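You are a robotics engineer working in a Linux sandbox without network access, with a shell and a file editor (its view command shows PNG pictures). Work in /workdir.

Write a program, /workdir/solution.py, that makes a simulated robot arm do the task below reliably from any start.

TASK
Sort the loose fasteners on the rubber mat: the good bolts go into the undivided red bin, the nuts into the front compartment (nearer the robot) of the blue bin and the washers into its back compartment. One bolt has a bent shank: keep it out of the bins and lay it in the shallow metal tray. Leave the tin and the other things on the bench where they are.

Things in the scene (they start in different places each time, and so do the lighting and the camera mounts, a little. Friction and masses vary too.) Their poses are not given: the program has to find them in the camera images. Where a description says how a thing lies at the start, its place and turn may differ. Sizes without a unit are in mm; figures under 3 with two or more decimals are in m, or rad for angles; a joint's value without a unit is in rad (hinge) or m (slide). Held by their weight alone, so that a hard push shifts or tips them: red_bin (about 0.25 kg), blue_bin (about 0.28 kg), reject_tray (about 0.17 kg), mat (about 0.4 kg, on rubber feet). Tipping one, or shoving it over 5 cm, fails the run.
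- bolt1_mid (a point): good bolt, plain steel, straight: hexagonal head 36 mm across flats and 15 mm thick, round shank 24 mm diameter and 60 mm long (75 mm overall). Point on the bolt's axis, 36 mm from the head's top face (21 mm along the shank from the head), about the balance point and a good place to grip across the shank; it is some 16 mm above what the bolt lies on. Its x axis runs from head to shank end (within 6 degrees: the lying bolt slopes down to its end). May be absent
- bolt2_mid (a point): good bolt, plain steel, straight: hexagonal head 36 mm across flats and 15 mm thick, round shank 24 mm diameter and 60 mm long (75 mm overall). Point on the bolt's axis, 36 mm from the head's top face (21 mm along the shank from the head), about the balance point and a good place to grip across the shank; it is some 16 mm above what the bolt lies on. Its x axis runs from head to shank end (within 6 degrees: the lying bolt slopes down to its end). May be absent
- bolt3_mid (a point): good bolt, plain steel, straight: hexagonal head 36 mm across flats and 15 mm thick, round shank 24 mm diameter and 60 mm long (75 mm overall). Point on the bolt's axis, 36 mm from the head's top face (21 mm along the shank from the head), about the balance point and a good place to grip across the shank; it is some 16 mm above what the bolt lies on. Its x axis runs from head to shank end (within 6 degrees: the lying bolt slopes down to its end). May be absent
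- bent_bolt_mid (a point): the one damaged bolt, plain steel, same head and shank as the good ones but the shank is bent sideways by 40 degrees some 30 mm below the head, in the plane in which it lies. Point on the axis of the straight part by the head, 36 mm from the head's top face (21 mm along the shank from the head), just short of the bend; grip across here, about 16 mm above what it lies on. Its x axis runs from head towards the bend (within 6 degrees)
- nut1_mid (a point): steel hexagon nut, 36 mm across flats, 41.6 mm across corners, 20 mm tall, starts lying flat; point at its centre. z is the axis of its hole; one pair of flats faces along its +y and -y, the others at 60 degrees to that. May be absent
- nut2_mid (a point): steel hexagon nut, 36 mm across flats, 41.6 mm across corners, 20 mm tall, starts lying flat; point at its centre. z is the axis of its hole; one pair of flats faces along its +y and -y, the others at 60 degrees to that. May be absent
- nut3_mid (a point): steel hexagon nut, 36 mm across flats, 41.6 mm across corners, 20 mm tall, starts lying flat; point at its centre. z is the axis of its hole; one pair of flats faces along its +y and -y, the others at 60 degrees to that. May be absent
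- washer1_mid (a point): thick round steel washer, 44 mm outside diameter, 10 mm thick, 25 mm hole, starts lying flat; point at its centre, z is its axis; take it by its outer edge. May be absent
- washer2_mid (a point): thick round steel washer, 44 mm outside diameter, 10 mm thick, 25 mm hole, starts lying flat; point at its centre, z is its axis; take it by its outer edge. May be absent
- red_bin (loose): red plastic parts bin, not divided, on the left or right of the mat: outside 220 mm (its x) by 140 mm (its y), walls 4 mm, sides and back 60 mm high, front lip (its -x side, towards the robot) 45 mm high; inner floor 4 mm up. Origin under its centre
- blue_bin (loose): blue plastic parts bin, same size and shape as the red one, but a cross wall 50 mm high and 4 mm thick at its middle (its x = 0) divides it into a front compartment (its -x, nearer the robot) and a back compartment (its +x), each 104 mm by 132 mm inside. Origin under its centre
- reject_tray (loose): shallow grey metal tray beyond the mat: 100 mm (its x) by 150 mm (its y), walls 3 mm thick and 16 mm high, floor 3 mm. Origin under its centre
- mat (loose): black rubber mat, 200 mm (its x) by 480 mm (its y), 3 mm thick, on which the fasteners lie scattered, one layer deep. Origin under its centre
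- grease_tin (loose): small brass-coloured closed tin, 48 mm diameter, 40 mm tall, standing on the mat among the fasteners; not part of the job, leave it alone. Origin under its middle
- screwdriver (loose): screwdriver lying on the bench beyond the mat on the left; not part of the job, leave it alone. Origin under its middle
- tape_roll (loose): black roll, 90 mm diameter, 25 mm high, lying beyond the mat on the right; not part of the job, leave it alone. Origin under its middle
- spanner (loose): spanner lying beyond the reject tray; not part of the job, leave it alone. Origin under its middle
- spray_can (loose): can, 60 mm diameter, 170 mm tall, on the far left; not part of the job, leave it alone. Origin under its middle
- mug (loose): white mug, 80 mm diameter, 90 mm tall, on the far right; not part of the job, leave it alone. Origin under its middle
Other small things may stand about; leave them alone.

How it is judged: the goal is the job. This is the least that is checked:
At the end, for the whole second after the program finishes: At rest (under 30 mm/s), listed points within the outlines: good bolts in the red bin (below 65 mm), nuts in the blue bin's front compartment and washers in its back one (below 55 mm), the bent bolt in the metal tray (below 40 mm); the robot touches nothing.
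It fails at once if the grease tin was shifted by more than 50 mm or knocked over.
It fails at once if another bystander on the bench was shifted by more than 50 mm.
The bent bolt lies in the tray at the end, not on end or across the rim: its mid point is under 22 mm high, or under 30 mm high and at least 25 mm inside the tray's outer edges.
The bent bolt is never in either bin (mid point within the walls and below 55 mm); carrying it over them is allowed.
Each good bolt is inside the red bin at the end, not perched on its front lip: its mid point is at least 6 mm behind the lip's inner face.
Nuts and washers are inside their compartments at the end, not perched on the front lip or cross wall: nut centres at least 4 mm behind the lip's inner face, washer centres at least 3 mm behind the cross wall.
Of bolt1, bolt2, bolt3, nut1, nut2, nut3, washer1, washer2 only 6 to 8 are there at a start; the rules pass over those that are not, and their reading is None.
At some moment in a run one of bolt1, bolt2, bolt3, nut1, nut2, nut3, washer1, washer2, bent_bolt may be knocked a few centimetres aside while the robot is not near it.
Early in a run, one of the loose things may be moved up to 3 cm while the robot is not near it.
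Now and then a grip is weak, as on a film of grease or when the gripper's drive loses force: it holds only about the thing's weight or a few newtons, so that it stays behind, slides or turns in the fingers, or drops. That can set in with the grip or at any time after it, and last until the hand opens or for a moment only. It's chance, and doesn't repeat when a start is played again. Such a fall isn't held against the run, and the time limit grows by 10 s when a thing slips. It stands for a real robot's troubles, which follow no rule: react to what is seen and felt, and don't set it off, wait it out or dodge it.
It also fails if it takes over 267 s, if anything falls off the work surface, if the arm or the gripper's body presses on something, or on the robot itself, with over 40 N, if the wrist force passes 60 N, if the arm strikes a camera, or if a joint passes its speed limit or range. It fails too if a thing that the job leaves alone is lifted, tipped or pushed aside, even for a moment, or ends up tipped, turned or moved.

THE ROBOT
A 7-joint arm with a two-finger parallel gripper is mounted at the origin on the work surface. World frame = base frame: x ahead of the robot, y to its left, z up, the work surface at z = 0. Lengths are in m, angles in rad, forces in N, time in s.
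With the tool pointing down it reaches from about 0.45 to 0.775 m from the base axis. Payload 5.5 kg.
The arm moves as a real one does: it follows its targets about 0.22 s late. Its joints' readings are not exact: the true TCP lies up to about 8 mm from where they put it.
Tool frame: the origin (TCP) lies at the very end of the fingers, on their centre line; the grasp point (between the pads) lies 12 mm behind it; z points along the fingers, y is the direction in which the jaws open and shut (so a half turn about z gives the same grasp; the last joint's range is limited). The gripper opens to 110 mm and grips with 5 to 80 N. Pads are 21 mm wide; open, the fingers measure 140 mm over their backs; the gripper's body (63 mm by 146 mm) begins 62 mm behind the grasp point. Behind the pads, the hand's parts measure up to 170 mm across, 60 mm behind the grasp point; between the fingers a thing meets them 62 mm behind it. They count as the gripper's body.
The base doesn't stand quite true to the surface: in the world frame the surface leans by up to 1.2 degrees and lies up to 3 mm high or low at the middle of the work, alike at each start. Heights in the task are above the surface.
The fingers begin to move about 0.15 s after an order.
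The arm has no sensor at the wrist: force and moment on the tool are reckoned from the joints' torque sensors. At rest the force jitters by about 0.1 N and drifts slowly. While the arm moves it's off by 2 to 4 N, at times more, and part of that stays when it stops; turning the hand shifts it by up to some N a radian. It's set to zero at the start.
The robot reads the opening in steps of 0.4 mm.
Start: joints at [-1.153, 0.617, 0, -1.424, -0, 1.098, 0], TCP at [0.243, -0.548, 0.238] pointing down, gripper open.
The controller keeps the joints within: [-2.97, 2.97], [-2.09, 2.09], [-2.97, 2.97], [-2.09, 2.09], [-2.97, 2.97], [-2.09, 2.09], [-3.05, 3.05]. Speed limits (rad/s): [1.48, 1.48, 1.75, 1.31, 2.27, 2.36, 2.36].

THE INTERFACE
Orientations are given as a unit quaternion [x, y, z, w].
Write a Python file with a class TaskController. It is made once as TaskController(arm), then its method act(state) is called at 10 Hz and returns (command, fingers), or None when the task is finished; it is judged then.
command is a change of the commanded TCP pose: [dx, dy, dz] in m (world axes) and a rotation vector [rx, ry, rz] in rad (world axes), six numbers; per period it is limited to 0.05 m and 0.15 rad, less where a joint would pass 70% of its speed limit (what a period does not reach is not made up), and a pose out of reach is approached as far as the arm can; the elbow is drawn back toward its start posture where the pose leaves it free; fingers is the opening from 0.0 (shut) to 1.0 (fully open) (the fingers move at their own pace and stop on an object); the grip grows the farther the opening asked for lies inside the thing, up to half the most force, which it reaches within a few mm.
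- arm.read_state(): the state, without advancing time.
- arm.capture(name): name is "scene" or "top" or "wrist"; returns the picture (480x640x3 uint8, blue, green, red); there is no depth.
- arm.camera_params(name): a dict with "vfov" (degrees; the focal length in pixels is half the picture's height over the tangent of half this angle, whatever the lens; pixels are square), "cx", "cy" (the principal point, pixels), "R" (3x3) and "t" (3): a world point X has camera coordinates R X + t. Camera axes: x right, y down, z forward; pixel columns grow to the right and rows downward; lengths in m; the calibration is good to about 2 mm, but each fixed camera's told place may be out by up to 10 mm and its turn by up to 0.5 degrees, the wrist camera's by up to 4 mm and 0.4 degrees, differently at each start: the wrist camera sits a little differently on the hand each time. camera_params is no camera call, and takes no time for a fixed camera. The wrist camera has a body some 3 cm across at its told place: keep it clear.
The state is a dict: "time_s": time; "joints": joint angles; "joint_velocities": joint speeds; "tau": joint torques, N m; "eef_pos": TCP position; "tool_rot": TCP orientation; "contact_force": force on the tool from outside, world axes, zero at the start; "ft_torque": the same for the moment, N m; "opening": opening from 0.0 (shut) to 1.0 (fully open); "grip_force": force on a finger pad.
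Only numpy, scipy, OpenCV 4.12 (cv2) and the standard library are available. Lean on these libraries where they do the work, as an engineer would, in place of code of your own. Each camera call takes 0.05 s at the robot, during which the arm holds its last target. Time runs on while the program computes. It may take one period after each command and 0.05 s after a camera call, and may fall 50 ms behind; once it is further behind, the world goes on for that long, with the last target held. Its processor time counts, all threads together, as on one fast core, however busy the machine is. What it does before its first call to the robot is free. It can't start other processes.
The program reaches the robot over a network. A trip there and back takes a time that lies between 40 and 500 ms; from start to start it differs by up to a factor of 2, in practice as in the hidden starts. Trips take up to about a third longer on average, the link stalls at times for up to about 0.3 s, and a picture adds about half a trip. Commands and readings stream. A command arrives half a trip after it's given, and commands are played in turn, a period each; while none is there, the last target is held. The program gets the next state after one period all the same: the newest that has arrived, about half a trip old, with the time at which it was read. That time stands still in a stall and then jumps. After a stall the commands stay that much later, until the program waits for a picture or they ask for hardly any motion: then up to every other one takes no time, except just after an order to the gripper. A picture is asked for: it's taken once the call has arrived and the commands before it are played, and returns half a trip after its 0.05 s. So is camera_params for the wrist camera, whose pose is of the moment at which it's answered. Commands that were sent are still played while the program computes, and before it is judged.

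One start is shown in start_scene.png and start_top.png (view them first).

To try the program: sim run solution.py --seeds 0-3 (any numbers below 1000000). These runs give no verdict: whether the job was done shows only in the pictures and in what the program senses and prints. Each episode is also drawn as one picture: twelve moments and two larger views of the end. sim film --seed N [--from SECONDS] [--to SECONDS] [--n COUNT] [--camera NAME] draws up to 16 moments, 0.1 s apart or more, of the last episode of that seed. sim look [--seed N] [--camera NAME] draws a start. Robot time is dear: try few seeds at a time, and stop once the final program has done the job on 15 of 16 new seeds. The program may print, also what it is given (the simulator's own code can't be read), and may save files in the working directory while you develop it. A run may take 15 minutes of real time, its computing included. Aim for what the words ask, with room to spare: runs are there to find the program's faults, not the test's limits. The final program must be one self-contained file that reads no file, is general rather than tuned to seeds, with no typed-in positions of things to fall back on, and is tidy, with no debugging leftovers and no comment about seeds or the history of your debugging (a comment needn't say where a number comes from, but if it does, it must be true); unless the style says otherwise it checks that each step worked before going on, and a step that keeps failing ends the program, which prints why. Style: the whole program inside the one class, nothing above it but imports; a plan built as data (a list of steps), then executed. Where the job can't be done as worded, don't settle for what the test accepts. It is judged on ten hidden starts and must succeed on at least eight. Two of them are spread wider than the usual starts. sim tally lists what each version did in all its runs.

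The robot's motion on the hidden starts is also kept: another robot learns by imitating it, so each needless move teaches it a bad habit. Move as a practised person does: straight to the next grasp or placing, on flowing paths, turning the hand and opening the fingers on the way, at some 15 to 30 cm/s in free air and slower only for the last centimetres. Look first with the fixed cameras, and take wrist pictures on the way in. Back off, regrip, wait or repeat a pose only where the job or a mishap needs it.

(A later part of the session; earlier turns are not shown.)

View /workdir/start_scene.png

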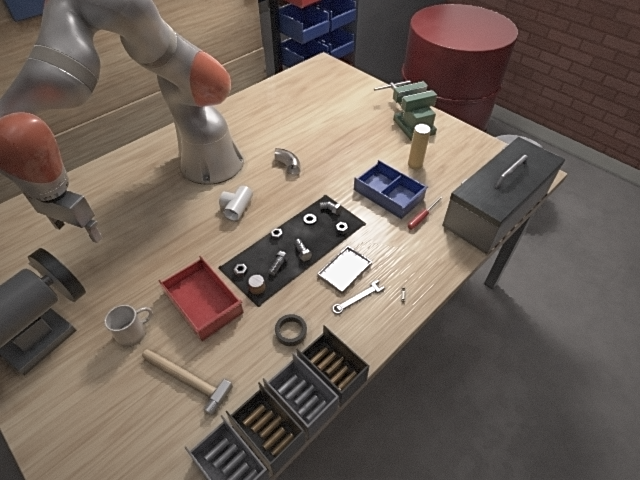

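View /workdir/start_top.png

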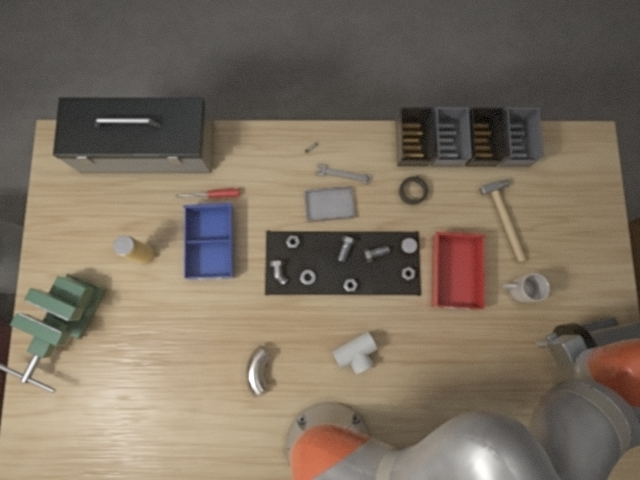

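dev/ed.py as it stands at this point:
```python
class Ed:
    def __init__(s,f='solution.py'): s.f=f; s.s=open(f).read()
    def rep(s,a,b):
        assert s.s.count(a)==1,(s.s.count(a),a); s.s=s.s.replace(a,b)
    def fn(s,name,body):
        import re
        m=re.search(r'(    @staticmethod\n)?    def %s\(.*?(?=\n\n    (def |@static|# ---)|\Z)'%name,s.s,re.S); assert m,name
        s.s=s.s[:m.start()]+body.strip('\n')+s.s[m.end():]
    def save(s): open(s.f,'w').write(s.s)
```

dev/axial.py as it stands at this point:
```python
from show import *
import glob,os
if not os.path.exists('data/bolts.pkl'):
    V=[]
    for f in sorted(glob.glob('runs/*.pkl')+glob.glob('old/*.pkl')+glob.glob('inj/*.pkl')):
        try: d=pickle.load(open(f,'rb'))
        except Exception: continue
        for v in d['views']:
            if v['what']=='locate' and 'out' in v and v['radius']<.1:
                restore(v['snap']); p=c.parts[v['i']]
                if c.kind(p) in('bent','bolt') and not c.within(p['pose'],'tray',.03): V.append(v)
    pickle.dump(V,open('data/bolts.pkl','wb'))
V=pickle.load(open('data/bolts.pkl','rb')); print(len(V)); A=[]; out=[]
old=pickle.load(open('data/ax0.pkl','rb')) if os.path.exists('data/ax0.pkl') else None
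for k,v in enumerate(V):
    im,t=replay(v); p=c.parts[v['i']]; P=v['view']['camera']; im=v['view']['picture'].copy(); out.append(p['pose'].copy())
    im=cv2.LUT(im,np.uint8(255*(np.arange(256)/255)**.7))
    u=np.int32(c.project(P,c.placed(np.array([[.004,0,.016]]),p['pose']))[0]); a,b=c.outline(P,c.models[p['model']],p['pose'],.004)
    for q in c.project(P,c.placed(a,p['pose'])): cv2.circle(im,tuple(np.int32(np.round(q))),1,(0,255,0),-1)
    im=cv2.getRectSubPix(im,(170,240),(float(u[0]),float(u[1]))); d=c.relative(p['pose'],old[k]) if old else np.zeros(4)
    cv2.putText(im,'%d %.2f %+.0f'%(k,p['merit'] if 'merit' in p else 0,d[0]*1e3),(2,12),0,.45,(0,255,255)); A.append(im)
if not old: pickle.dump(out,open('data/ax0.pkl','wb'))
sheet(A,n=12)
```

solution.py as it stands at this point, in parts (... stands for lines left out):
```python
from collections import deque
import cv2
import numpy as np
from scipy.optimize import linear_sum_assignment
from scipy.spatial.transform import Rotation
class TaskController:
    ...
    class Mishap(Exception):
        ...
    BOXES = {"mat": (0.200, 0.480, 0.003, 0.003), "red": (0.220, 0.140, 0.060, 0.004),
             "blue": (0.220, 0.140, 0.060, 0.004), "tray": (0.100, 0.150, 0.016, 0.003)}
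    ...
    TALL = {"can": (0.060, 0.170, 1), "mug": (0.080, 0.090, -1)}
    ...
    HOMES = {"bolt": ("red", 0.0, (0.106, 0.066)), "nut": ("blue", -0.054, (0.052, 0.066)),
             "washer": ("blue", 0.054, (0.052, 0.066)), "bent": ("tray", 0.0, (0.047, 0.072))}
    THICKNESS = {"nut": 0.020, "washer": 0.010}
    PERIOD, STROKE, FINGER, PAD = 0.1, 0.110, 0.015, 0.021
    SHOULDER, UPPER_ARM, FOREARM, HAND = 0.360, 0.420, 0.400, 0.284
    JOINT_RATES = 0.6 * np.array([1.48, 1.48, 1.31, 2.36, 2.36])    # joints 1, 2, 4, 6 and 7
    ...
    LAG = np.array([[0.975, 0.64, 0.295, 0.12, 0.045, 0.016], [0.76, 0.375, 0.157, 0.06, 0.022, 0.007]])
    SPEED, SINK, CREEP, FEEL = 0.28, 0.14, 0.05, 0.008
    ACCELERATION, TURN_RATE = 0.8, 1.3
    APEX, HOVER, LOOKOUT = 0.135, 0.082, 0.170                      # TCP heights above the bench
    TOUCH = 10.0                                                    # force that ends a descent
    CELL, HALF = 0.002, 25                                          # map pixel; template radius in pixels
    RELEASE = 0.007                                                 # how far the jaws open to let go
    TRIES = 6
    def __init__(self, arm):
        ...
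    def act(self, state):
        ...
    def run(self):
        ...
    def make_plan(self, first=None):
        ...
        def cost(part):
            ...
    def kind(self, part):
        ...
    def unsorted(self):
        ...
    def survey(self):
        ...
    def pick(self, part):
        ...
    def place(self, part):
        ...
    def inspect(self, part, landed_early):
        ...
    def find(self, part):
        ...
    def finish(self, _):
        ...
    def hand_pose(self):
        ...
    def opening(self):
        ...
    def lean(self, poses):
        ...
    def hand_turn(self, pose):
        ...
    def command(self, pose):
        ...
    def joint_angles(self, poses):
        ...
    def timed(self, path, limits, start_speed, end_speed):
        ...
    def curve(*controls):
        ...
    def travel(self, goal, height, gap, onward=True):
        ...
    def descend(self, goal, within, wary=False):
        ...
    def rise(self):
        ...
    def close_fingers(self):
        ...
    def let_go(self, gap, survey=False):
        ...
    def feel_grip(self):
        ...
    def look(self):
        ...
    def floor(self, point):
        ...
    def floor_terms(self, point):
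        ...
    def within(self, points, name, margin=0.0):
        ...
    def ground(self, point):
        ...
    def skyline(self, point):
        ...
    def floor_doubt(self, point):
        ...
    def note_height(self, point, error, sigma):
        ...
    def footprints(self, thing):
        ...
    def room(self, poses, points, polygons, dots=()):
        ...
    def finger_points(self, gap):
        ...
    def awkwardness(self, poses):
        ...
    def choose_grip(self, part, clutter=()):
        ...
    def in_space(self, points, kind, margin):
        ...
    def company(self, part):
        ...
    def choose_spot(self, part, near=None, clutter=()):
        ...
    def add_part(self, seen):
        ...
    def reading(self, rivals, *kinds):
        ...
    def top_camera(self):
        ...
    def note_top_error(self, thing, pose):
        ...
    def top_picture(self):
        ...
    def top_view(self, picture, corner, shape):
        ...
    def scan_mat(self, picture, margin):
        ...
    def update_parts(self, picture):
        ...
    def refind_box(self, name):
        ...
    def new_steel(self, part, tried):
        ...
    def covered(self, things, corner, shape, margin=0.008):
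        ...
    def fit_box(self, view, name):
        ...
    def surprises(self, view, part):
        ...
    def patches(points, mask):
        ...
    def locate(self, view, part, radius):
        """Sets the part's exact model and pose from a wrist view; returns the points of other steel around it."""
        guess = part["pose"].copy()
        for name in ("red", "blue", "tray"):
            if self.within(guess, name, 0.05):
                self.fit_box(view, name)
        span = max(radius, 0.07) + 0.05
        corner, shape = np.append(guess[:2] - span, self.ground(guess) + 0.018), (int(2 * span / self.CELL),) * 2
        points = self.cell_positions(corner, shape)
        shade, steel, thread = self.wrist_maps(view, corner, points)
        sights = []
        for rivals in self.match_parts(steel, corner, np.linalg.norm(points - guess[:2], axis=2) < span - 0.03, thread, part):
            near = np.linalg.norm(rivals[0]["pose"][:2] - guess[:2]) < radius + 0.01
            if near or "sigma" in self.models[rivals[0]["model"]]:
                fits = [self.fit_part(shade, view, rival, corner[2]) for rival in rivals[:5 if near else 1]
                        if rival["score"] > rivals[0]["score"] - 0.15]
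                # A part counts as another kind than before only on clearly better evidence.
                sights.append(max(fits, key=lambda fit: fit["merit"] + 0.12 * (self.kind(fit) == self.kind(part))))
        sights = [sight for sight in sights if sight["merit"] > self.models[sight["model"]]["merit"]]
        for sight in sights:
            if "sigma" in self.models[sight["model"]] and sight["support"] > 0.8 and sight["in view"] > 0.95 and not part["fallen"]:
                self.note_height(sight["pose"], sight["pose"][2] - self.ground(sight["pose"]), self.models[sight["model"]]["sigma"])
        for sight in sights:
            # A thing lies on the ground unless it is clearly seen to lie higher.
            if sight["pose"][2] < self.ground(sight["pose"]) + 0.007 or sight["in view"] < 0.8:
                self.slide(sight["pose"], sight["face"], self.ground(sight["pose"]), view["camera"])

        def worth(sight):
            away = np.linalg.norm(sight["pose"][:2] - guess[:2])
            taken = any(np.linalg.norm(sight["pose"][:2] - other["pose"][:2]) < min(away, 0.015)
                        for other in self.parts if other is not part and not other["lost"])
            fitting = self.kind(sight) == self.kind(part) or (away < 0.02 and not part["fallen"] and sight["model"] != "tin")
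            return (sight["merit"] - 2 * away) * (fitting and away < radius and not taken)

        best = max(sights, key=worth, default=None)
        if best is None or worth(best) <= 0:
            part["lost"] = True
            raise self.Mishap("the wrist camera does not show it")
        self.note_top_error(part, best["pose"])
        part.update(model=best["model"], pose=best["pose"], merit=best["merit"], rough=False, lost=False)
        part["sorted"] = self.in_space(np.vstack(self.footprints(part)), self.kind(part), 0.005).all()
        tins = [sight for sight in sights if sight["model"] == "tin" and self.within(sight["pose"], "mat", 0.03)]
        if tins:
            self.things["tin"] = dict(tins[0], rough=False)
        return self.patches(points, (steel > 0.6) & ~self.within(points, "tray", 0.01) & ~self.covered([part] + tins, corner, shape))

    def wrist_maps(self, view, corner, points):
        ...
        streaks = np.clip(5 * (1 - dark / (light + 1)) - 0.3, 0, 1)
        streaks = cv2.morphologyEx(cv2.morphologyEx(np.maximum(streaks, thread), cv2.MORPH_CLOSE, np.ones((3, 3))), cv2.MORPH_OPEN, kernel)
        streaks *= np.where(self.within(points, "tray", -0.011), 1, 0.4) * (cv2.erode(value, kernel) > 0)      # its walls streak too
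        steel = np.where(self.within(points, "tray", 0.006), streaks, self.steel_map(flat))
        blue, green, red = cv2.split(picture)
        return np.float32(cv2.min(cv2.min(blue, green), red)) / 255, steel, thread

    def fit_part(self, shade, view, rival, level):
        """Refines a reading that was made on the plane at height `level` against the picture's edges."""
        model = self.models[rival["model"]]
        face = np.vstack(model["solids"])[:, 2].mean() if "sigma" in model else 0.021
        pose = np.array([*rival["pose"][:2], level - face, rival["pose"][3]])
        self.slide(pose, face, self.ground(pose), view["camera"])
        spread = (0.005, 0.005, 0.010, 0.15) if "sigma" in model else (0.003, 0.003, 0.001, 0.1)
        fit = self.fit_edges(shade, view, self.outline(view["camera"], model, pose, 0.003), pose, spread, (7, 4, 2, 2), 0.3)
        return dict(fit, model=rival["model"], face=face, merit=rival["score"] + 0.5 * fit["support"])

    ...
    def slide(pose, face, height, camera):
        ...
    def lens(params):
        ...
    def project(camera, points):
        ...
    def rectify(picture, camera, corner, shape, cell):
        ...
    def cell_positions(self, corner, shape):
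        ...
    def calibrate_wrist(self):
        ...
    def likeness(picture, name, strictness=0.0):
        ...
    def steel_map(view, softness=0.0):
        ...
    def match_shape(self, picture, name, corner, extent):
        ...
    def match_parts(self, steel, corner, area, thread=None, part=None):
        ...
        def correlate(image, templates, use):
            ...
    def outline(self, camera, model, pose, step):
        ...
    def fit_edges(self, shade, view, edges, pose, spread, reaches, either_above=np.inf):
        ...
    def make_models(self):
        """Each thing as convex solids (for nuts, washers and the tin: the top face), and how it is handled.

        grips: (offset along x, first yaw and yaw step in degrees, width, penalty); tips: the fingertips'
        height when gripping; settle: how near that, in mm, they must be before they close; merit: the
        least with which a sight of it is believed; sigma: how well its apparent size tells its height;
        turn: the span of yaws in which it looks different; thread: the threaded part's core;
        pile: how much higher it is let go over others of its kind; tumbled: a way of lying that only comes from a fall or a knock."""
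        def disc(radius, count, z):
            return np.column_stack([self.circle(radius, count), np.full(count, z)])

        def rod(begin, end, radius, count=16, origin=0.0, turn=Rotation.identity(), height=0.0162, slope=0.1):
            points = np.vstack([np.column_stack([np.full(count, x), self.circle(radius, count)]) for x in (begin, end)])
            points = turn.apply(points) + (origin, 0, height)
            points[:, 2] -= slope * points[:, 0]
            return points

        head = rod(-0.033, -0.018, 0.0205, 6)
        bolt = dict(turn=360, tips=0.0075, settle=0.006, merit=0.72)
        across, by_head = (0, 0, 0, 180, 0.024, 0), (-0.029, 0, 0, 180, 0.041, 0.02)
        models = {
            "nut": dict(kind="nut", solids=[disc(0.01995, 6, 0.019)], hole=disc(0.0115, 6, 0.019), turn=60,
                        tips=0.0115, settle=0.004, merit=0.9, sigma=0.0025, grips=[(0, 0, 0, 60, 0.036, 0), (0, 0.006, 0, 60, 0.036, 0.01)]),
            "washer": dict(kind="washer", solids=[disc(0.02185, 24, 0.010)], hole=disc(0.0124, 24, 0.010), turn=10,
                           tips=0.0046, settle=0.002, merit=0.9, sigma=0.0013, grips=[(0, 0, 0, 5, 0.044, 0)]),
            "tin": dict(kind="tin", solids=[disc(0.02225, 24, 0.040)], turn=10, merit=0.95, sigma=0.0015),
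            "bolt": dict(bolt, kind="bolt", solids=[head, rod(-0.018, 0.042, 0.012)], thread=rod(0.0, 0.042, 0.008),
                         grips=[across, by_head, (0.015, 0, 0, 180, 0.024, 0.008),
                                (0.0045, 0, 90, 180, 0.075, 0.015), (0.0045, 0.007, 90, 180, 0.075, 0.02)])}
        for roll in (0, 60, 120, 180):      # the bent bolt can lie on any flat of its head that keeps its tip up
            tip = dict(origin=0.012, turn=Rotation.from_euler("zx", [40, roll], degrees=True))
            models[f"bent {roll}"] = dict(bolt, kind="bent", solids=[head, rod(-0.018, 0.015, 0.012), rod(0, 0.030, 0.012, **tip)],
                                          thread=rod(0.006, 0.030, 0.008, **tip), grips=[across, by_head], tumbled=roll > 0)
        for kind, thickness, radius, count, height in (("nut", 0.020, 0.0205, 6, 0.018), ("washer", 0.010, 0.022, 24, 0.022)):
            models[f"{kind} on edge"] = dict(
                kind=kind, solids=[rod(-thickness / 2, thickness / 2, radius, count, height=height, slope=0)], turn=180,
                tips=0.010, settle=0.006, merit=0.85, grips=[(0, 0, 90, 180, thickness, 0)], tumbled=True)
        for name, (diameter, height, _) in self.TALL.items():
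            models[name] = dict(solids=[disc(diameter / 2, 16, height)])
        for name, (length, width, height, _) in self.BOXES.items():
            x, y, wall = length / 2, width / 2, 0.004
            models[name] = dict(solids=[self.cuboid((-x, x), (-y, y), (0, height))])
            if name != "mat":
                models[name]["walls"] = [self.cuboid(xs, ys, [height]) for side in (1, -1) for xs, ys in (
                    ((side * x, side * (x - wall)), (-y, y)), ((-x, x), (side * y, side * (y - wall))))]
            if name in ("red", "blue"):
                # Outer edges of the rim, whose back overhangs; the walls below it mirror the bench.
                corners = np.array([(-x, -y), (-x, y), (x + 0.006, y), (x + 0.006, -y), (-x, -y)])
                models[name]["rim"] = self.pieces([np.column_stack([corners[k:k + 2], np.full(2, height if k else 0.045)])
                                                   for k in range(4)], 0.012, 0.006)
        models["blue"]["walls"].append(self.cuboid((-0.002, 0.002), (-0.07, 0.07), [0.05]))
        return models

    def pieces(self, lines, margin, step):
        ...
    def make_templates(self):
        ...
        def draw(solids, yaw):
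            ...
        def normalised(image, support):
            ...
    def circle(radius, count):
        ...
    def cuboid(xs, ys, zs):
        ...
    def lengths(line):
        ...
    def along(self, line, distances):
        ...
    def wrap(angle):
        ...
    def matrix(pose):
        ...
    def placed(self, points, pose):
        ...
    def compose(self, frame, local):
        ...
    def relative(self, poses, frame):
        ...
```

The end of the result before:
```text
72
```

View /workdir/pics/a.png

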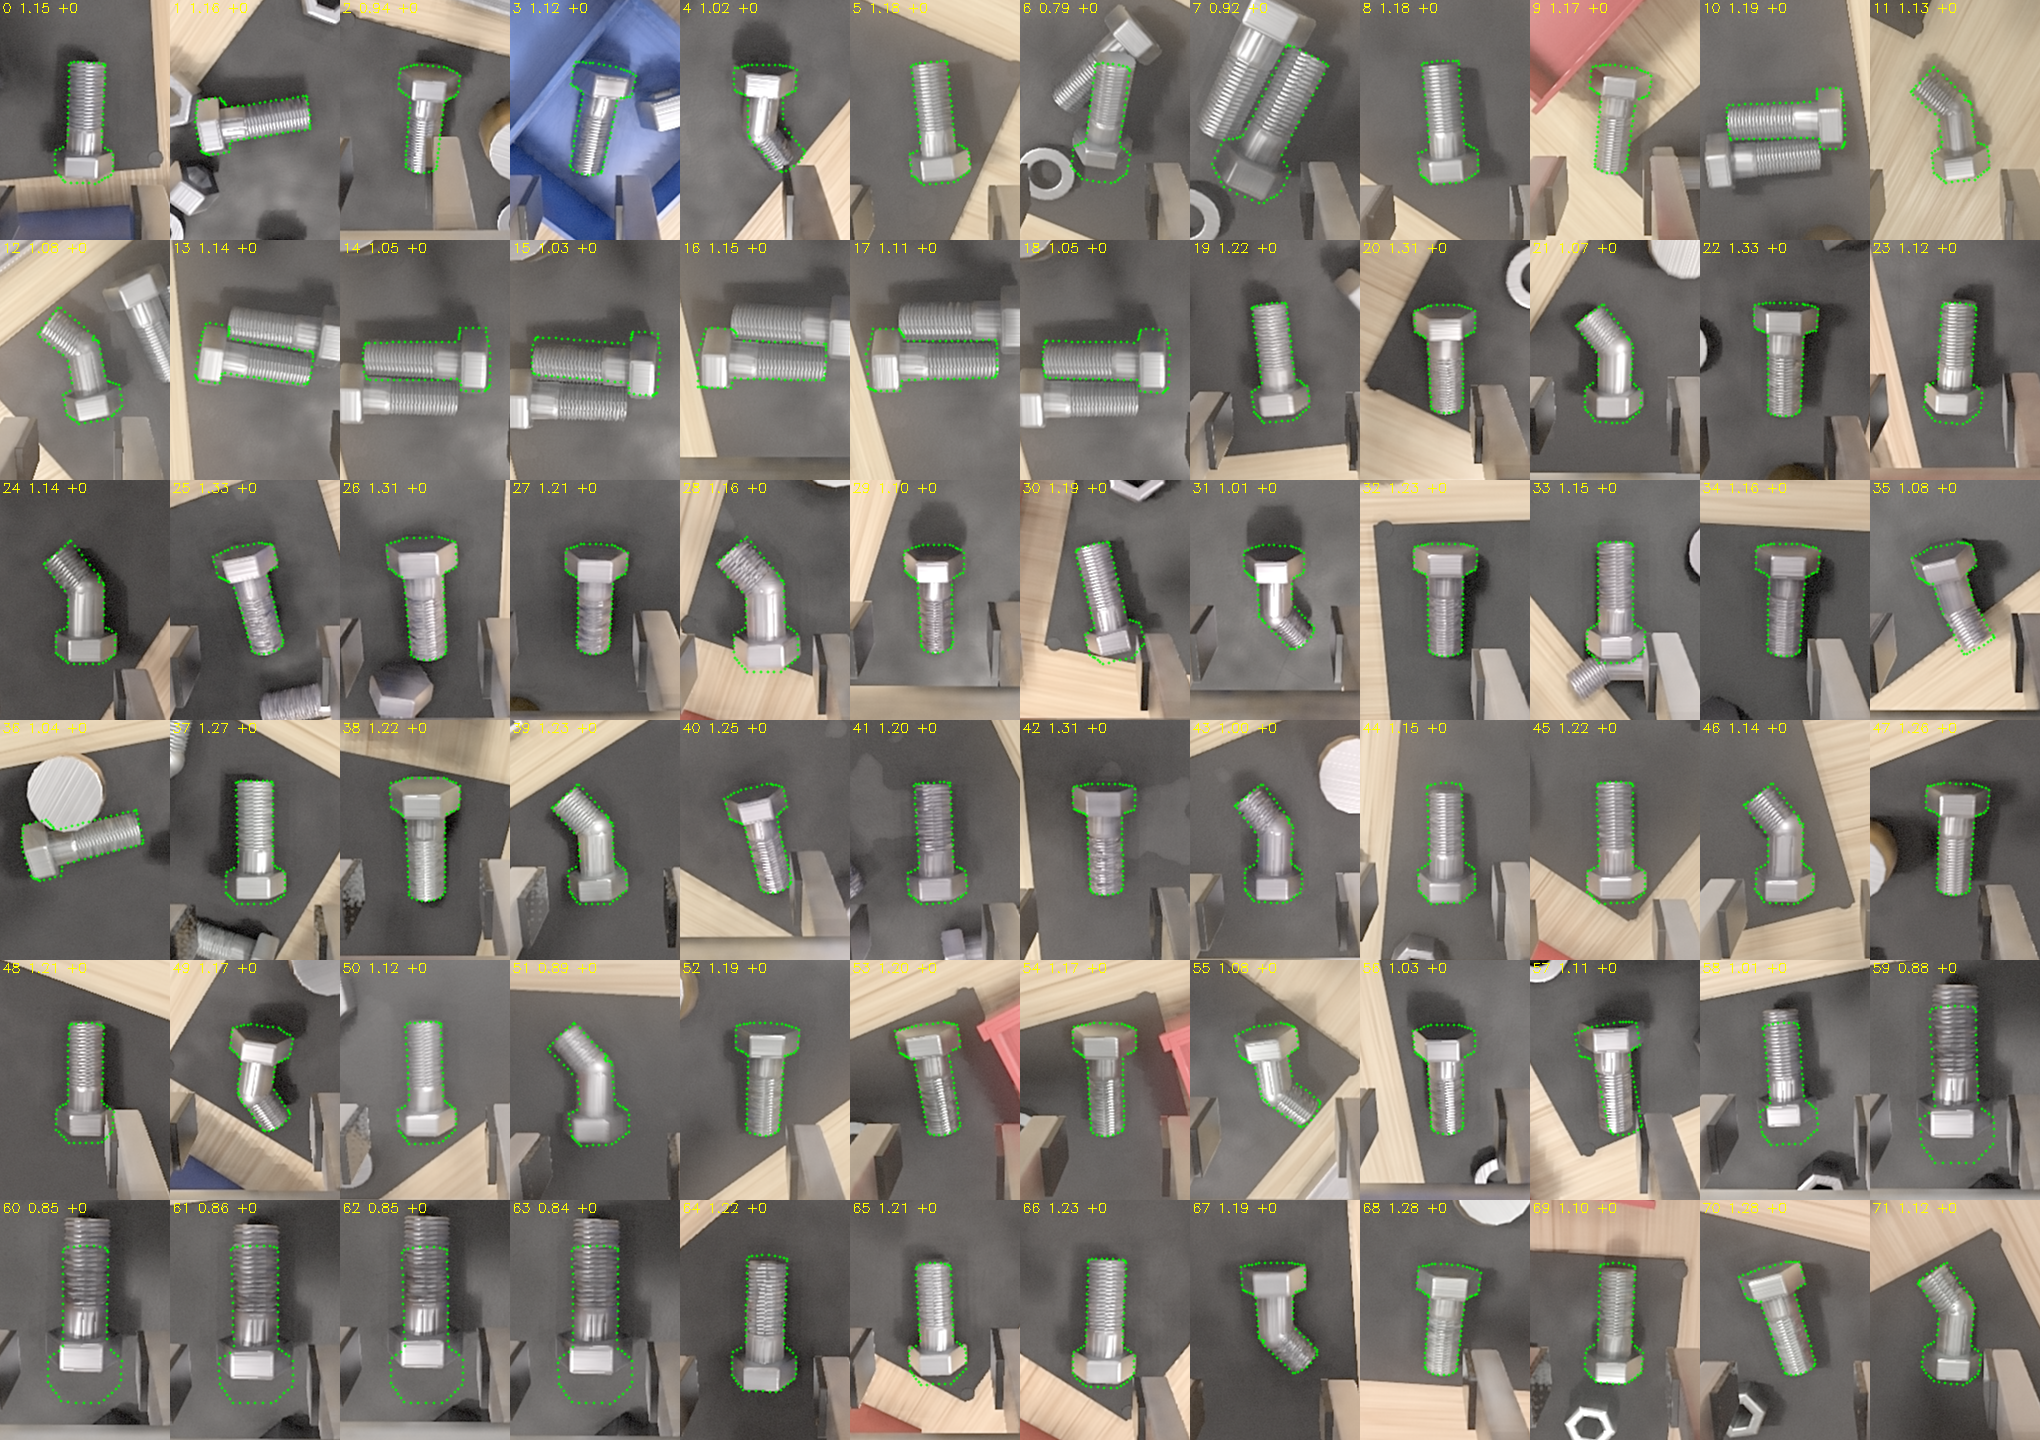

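```bash
cd /workdir && export OPENBLAS_NUM_THREADS=1; cat > /tmp/e.py <<'E'
import sys,re; sys.path.insert(0,'dev')
from ed import Ed
e=Ed()
e.rep('''        fit = self.fit_edges(shade, view, self.outline(view["camera"], model, pose, 0.003), pose, spread, (7, 4, 2, 2), 0.3)
        return dict(fit, model''','''        edges, starts = self.outline(view["camera"], model, pose, 0.003), [pose]
        if "flat" in model:
            # Where only the head's top flat is lit, a bolt's reading lies too far towards the head.
            edges = [np.vstack(pair) for pair in zip(edges, model["flat"])]
            starts += [self.compose(pose, (shift, 0, 0, 0)) for shift in (0.006, 0.012)] * thorough
        fits = [self.fit_edges(shade, view, edges, start, spread, (7, 4, 2, 2), 0.3) for start in starts]
        fit = max(fits, key=lambda fit: fit["support"] - 2 * np.linalg.norm((fit["pose"] - pose)[:2]))
        return dict(fit, model''')
e.rep('def fit_part(self, shade, view, rival, level):','def fit_part(self, shade, view, rival, level, thorough):')
e.rep('self.fit_part(shade, view, rival, corner[2]) for rival','self.fit_part(shade, view, rival, corner[2], rival is rivals[0]) for rival')
e.rep('''        bolt = dict(turn=360,''','''        flat = np.array([(-0.032, -0.0095, 0.037), (-0.032, 0.0095, 0.037), (-0.019, 0.0095, 0.036), (-0.019, -0.0095, 0.036)])
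        bolt = dict(flat=self.pieces([flat[:2], flat[2:]], 0.002, 0.0016), turn=360,''')
e.save()
E
python3 /tmp/e.py; cat >> dev/axial.py <<'E'
E
sed -i "s/    for q in c.project(P,c.placed(a,p\['pose'\]))/    a=np.vstack([a,c.models[p['model']]['flat'][0]])\n&/" dev/axial.py; python3 dev/axial.py
```

View /workdir/pics/a.png

```text
72
```

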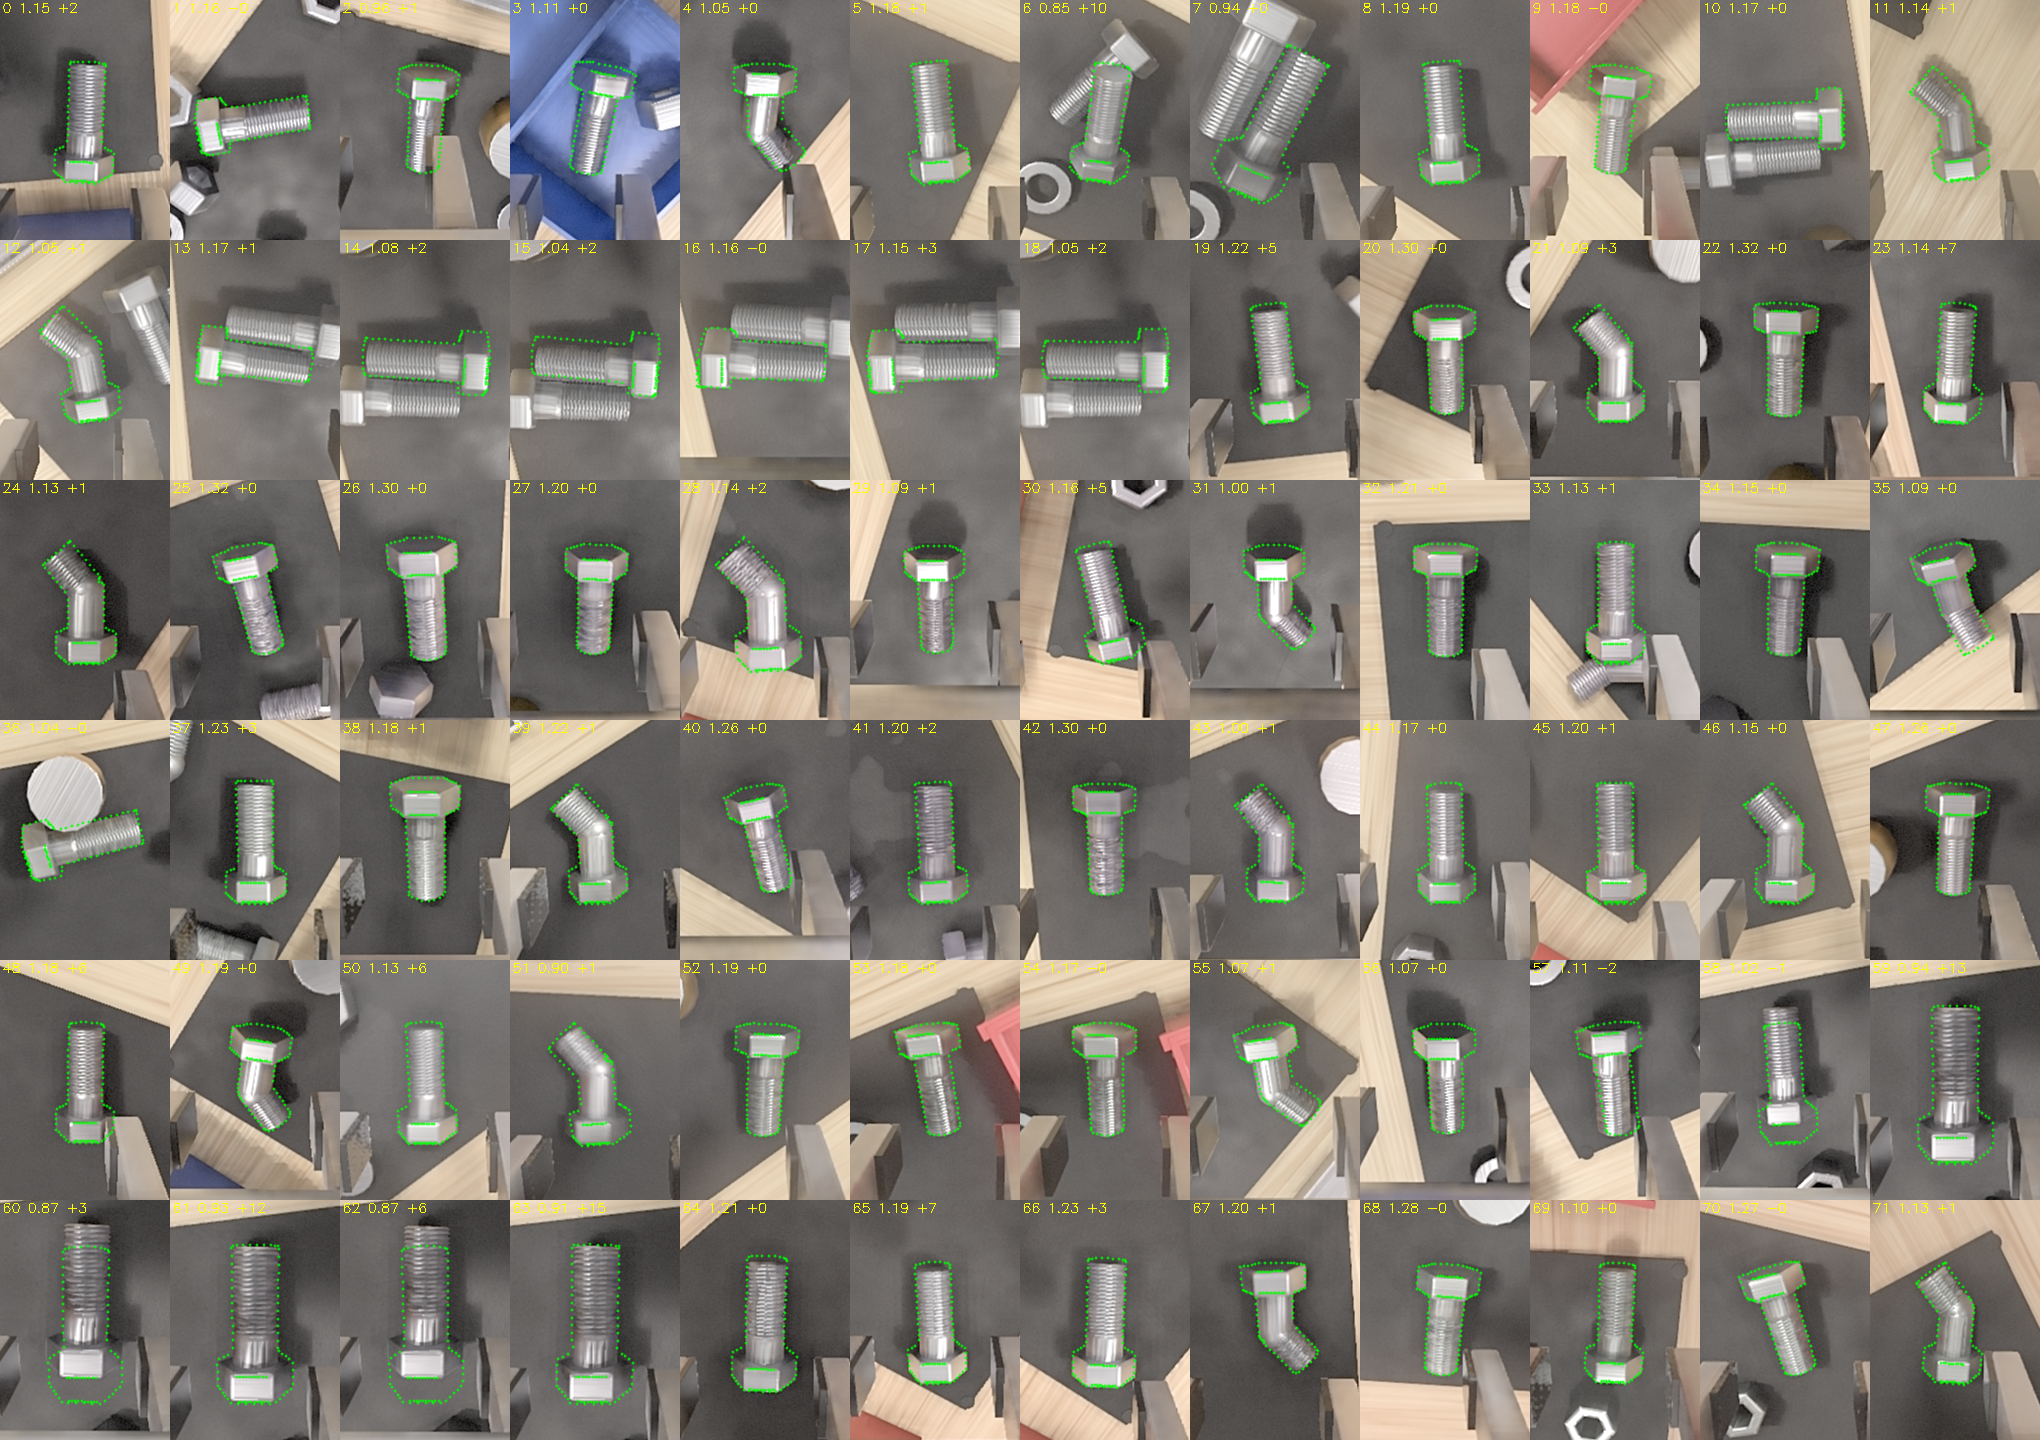

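```bash
cd /workdir && export OPENBLAS_NUM_THREADS=1; cat > /tmp/e.py <<'E'
import sys,re; sys.path.insert(0,'dev')
from ed import Ed
e=Ed()
e.fn('fit_part','''
    def fit_part(self, shade, view, rival, level):
        """Refines a reading that was made on the plane at height `level` against the picture's edges."""
        model, camera = self.models[rival["model"]], view["camera"]
        face = np.vstack(model["solids"])[:, 2].mean() if "sigma" in model else 0.023
        pose = np.array([*rival["pose"][:2], level - face, rival["pose"][3]])
        self.slide(pose, face, self.ground(pose), camera)
        edges = self.outline(camera, model, pose, 0.003)
        if "flat" in model:
            # The top flat of a bolt's head is its brightest patch, and fixes where it lies along its axis.
            shifts = np.arange(-0.008, 0.019, 0.001)
            probes = self.cuboid((-0.0355, -0.029, -0.022, -0.0155), (-0.005, 0, 0.005), [0.0365])
            points = self.placed(np.vstack([probes + (shift, 0, 0) for shift in shifts]), pose)
            values = cv2.remap(shade, np.float32(self.project(camera, points))[None], None, cv2.INTER_LINEAR)
            contrast = values.reshape(len(shifts), 4, 3).mean(2) @ (-1.3, 1, 1, -0.7)
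            pose = self.compose(pose, (shifts[np.argmax(contrast - 1000 * shifts ** 2)], 0, 0, 0))
            edges = [np.vstack(pair) for pair in zip(edges, model["flat"])]
        spread = (0.005, 0.005, 0.010, 0.15) if "sigma" in model else (0.003, 0.003, 0.001, 0.1)
        fit = self.fit_edges(shade, view, edges, pose, spread, (7, 4, 2, 2), 0.3)
        return dict(fit, model=rival["model"], face=face, merit=rival["score"] + 0.5 * fit["support"])
''')
e.rep(', rival is rivals[0])',')')
e.save()
E
python3 /tmp/e.py; python3 dev/axial.py
```

View /workdir/pics/a.png

```text
72
```

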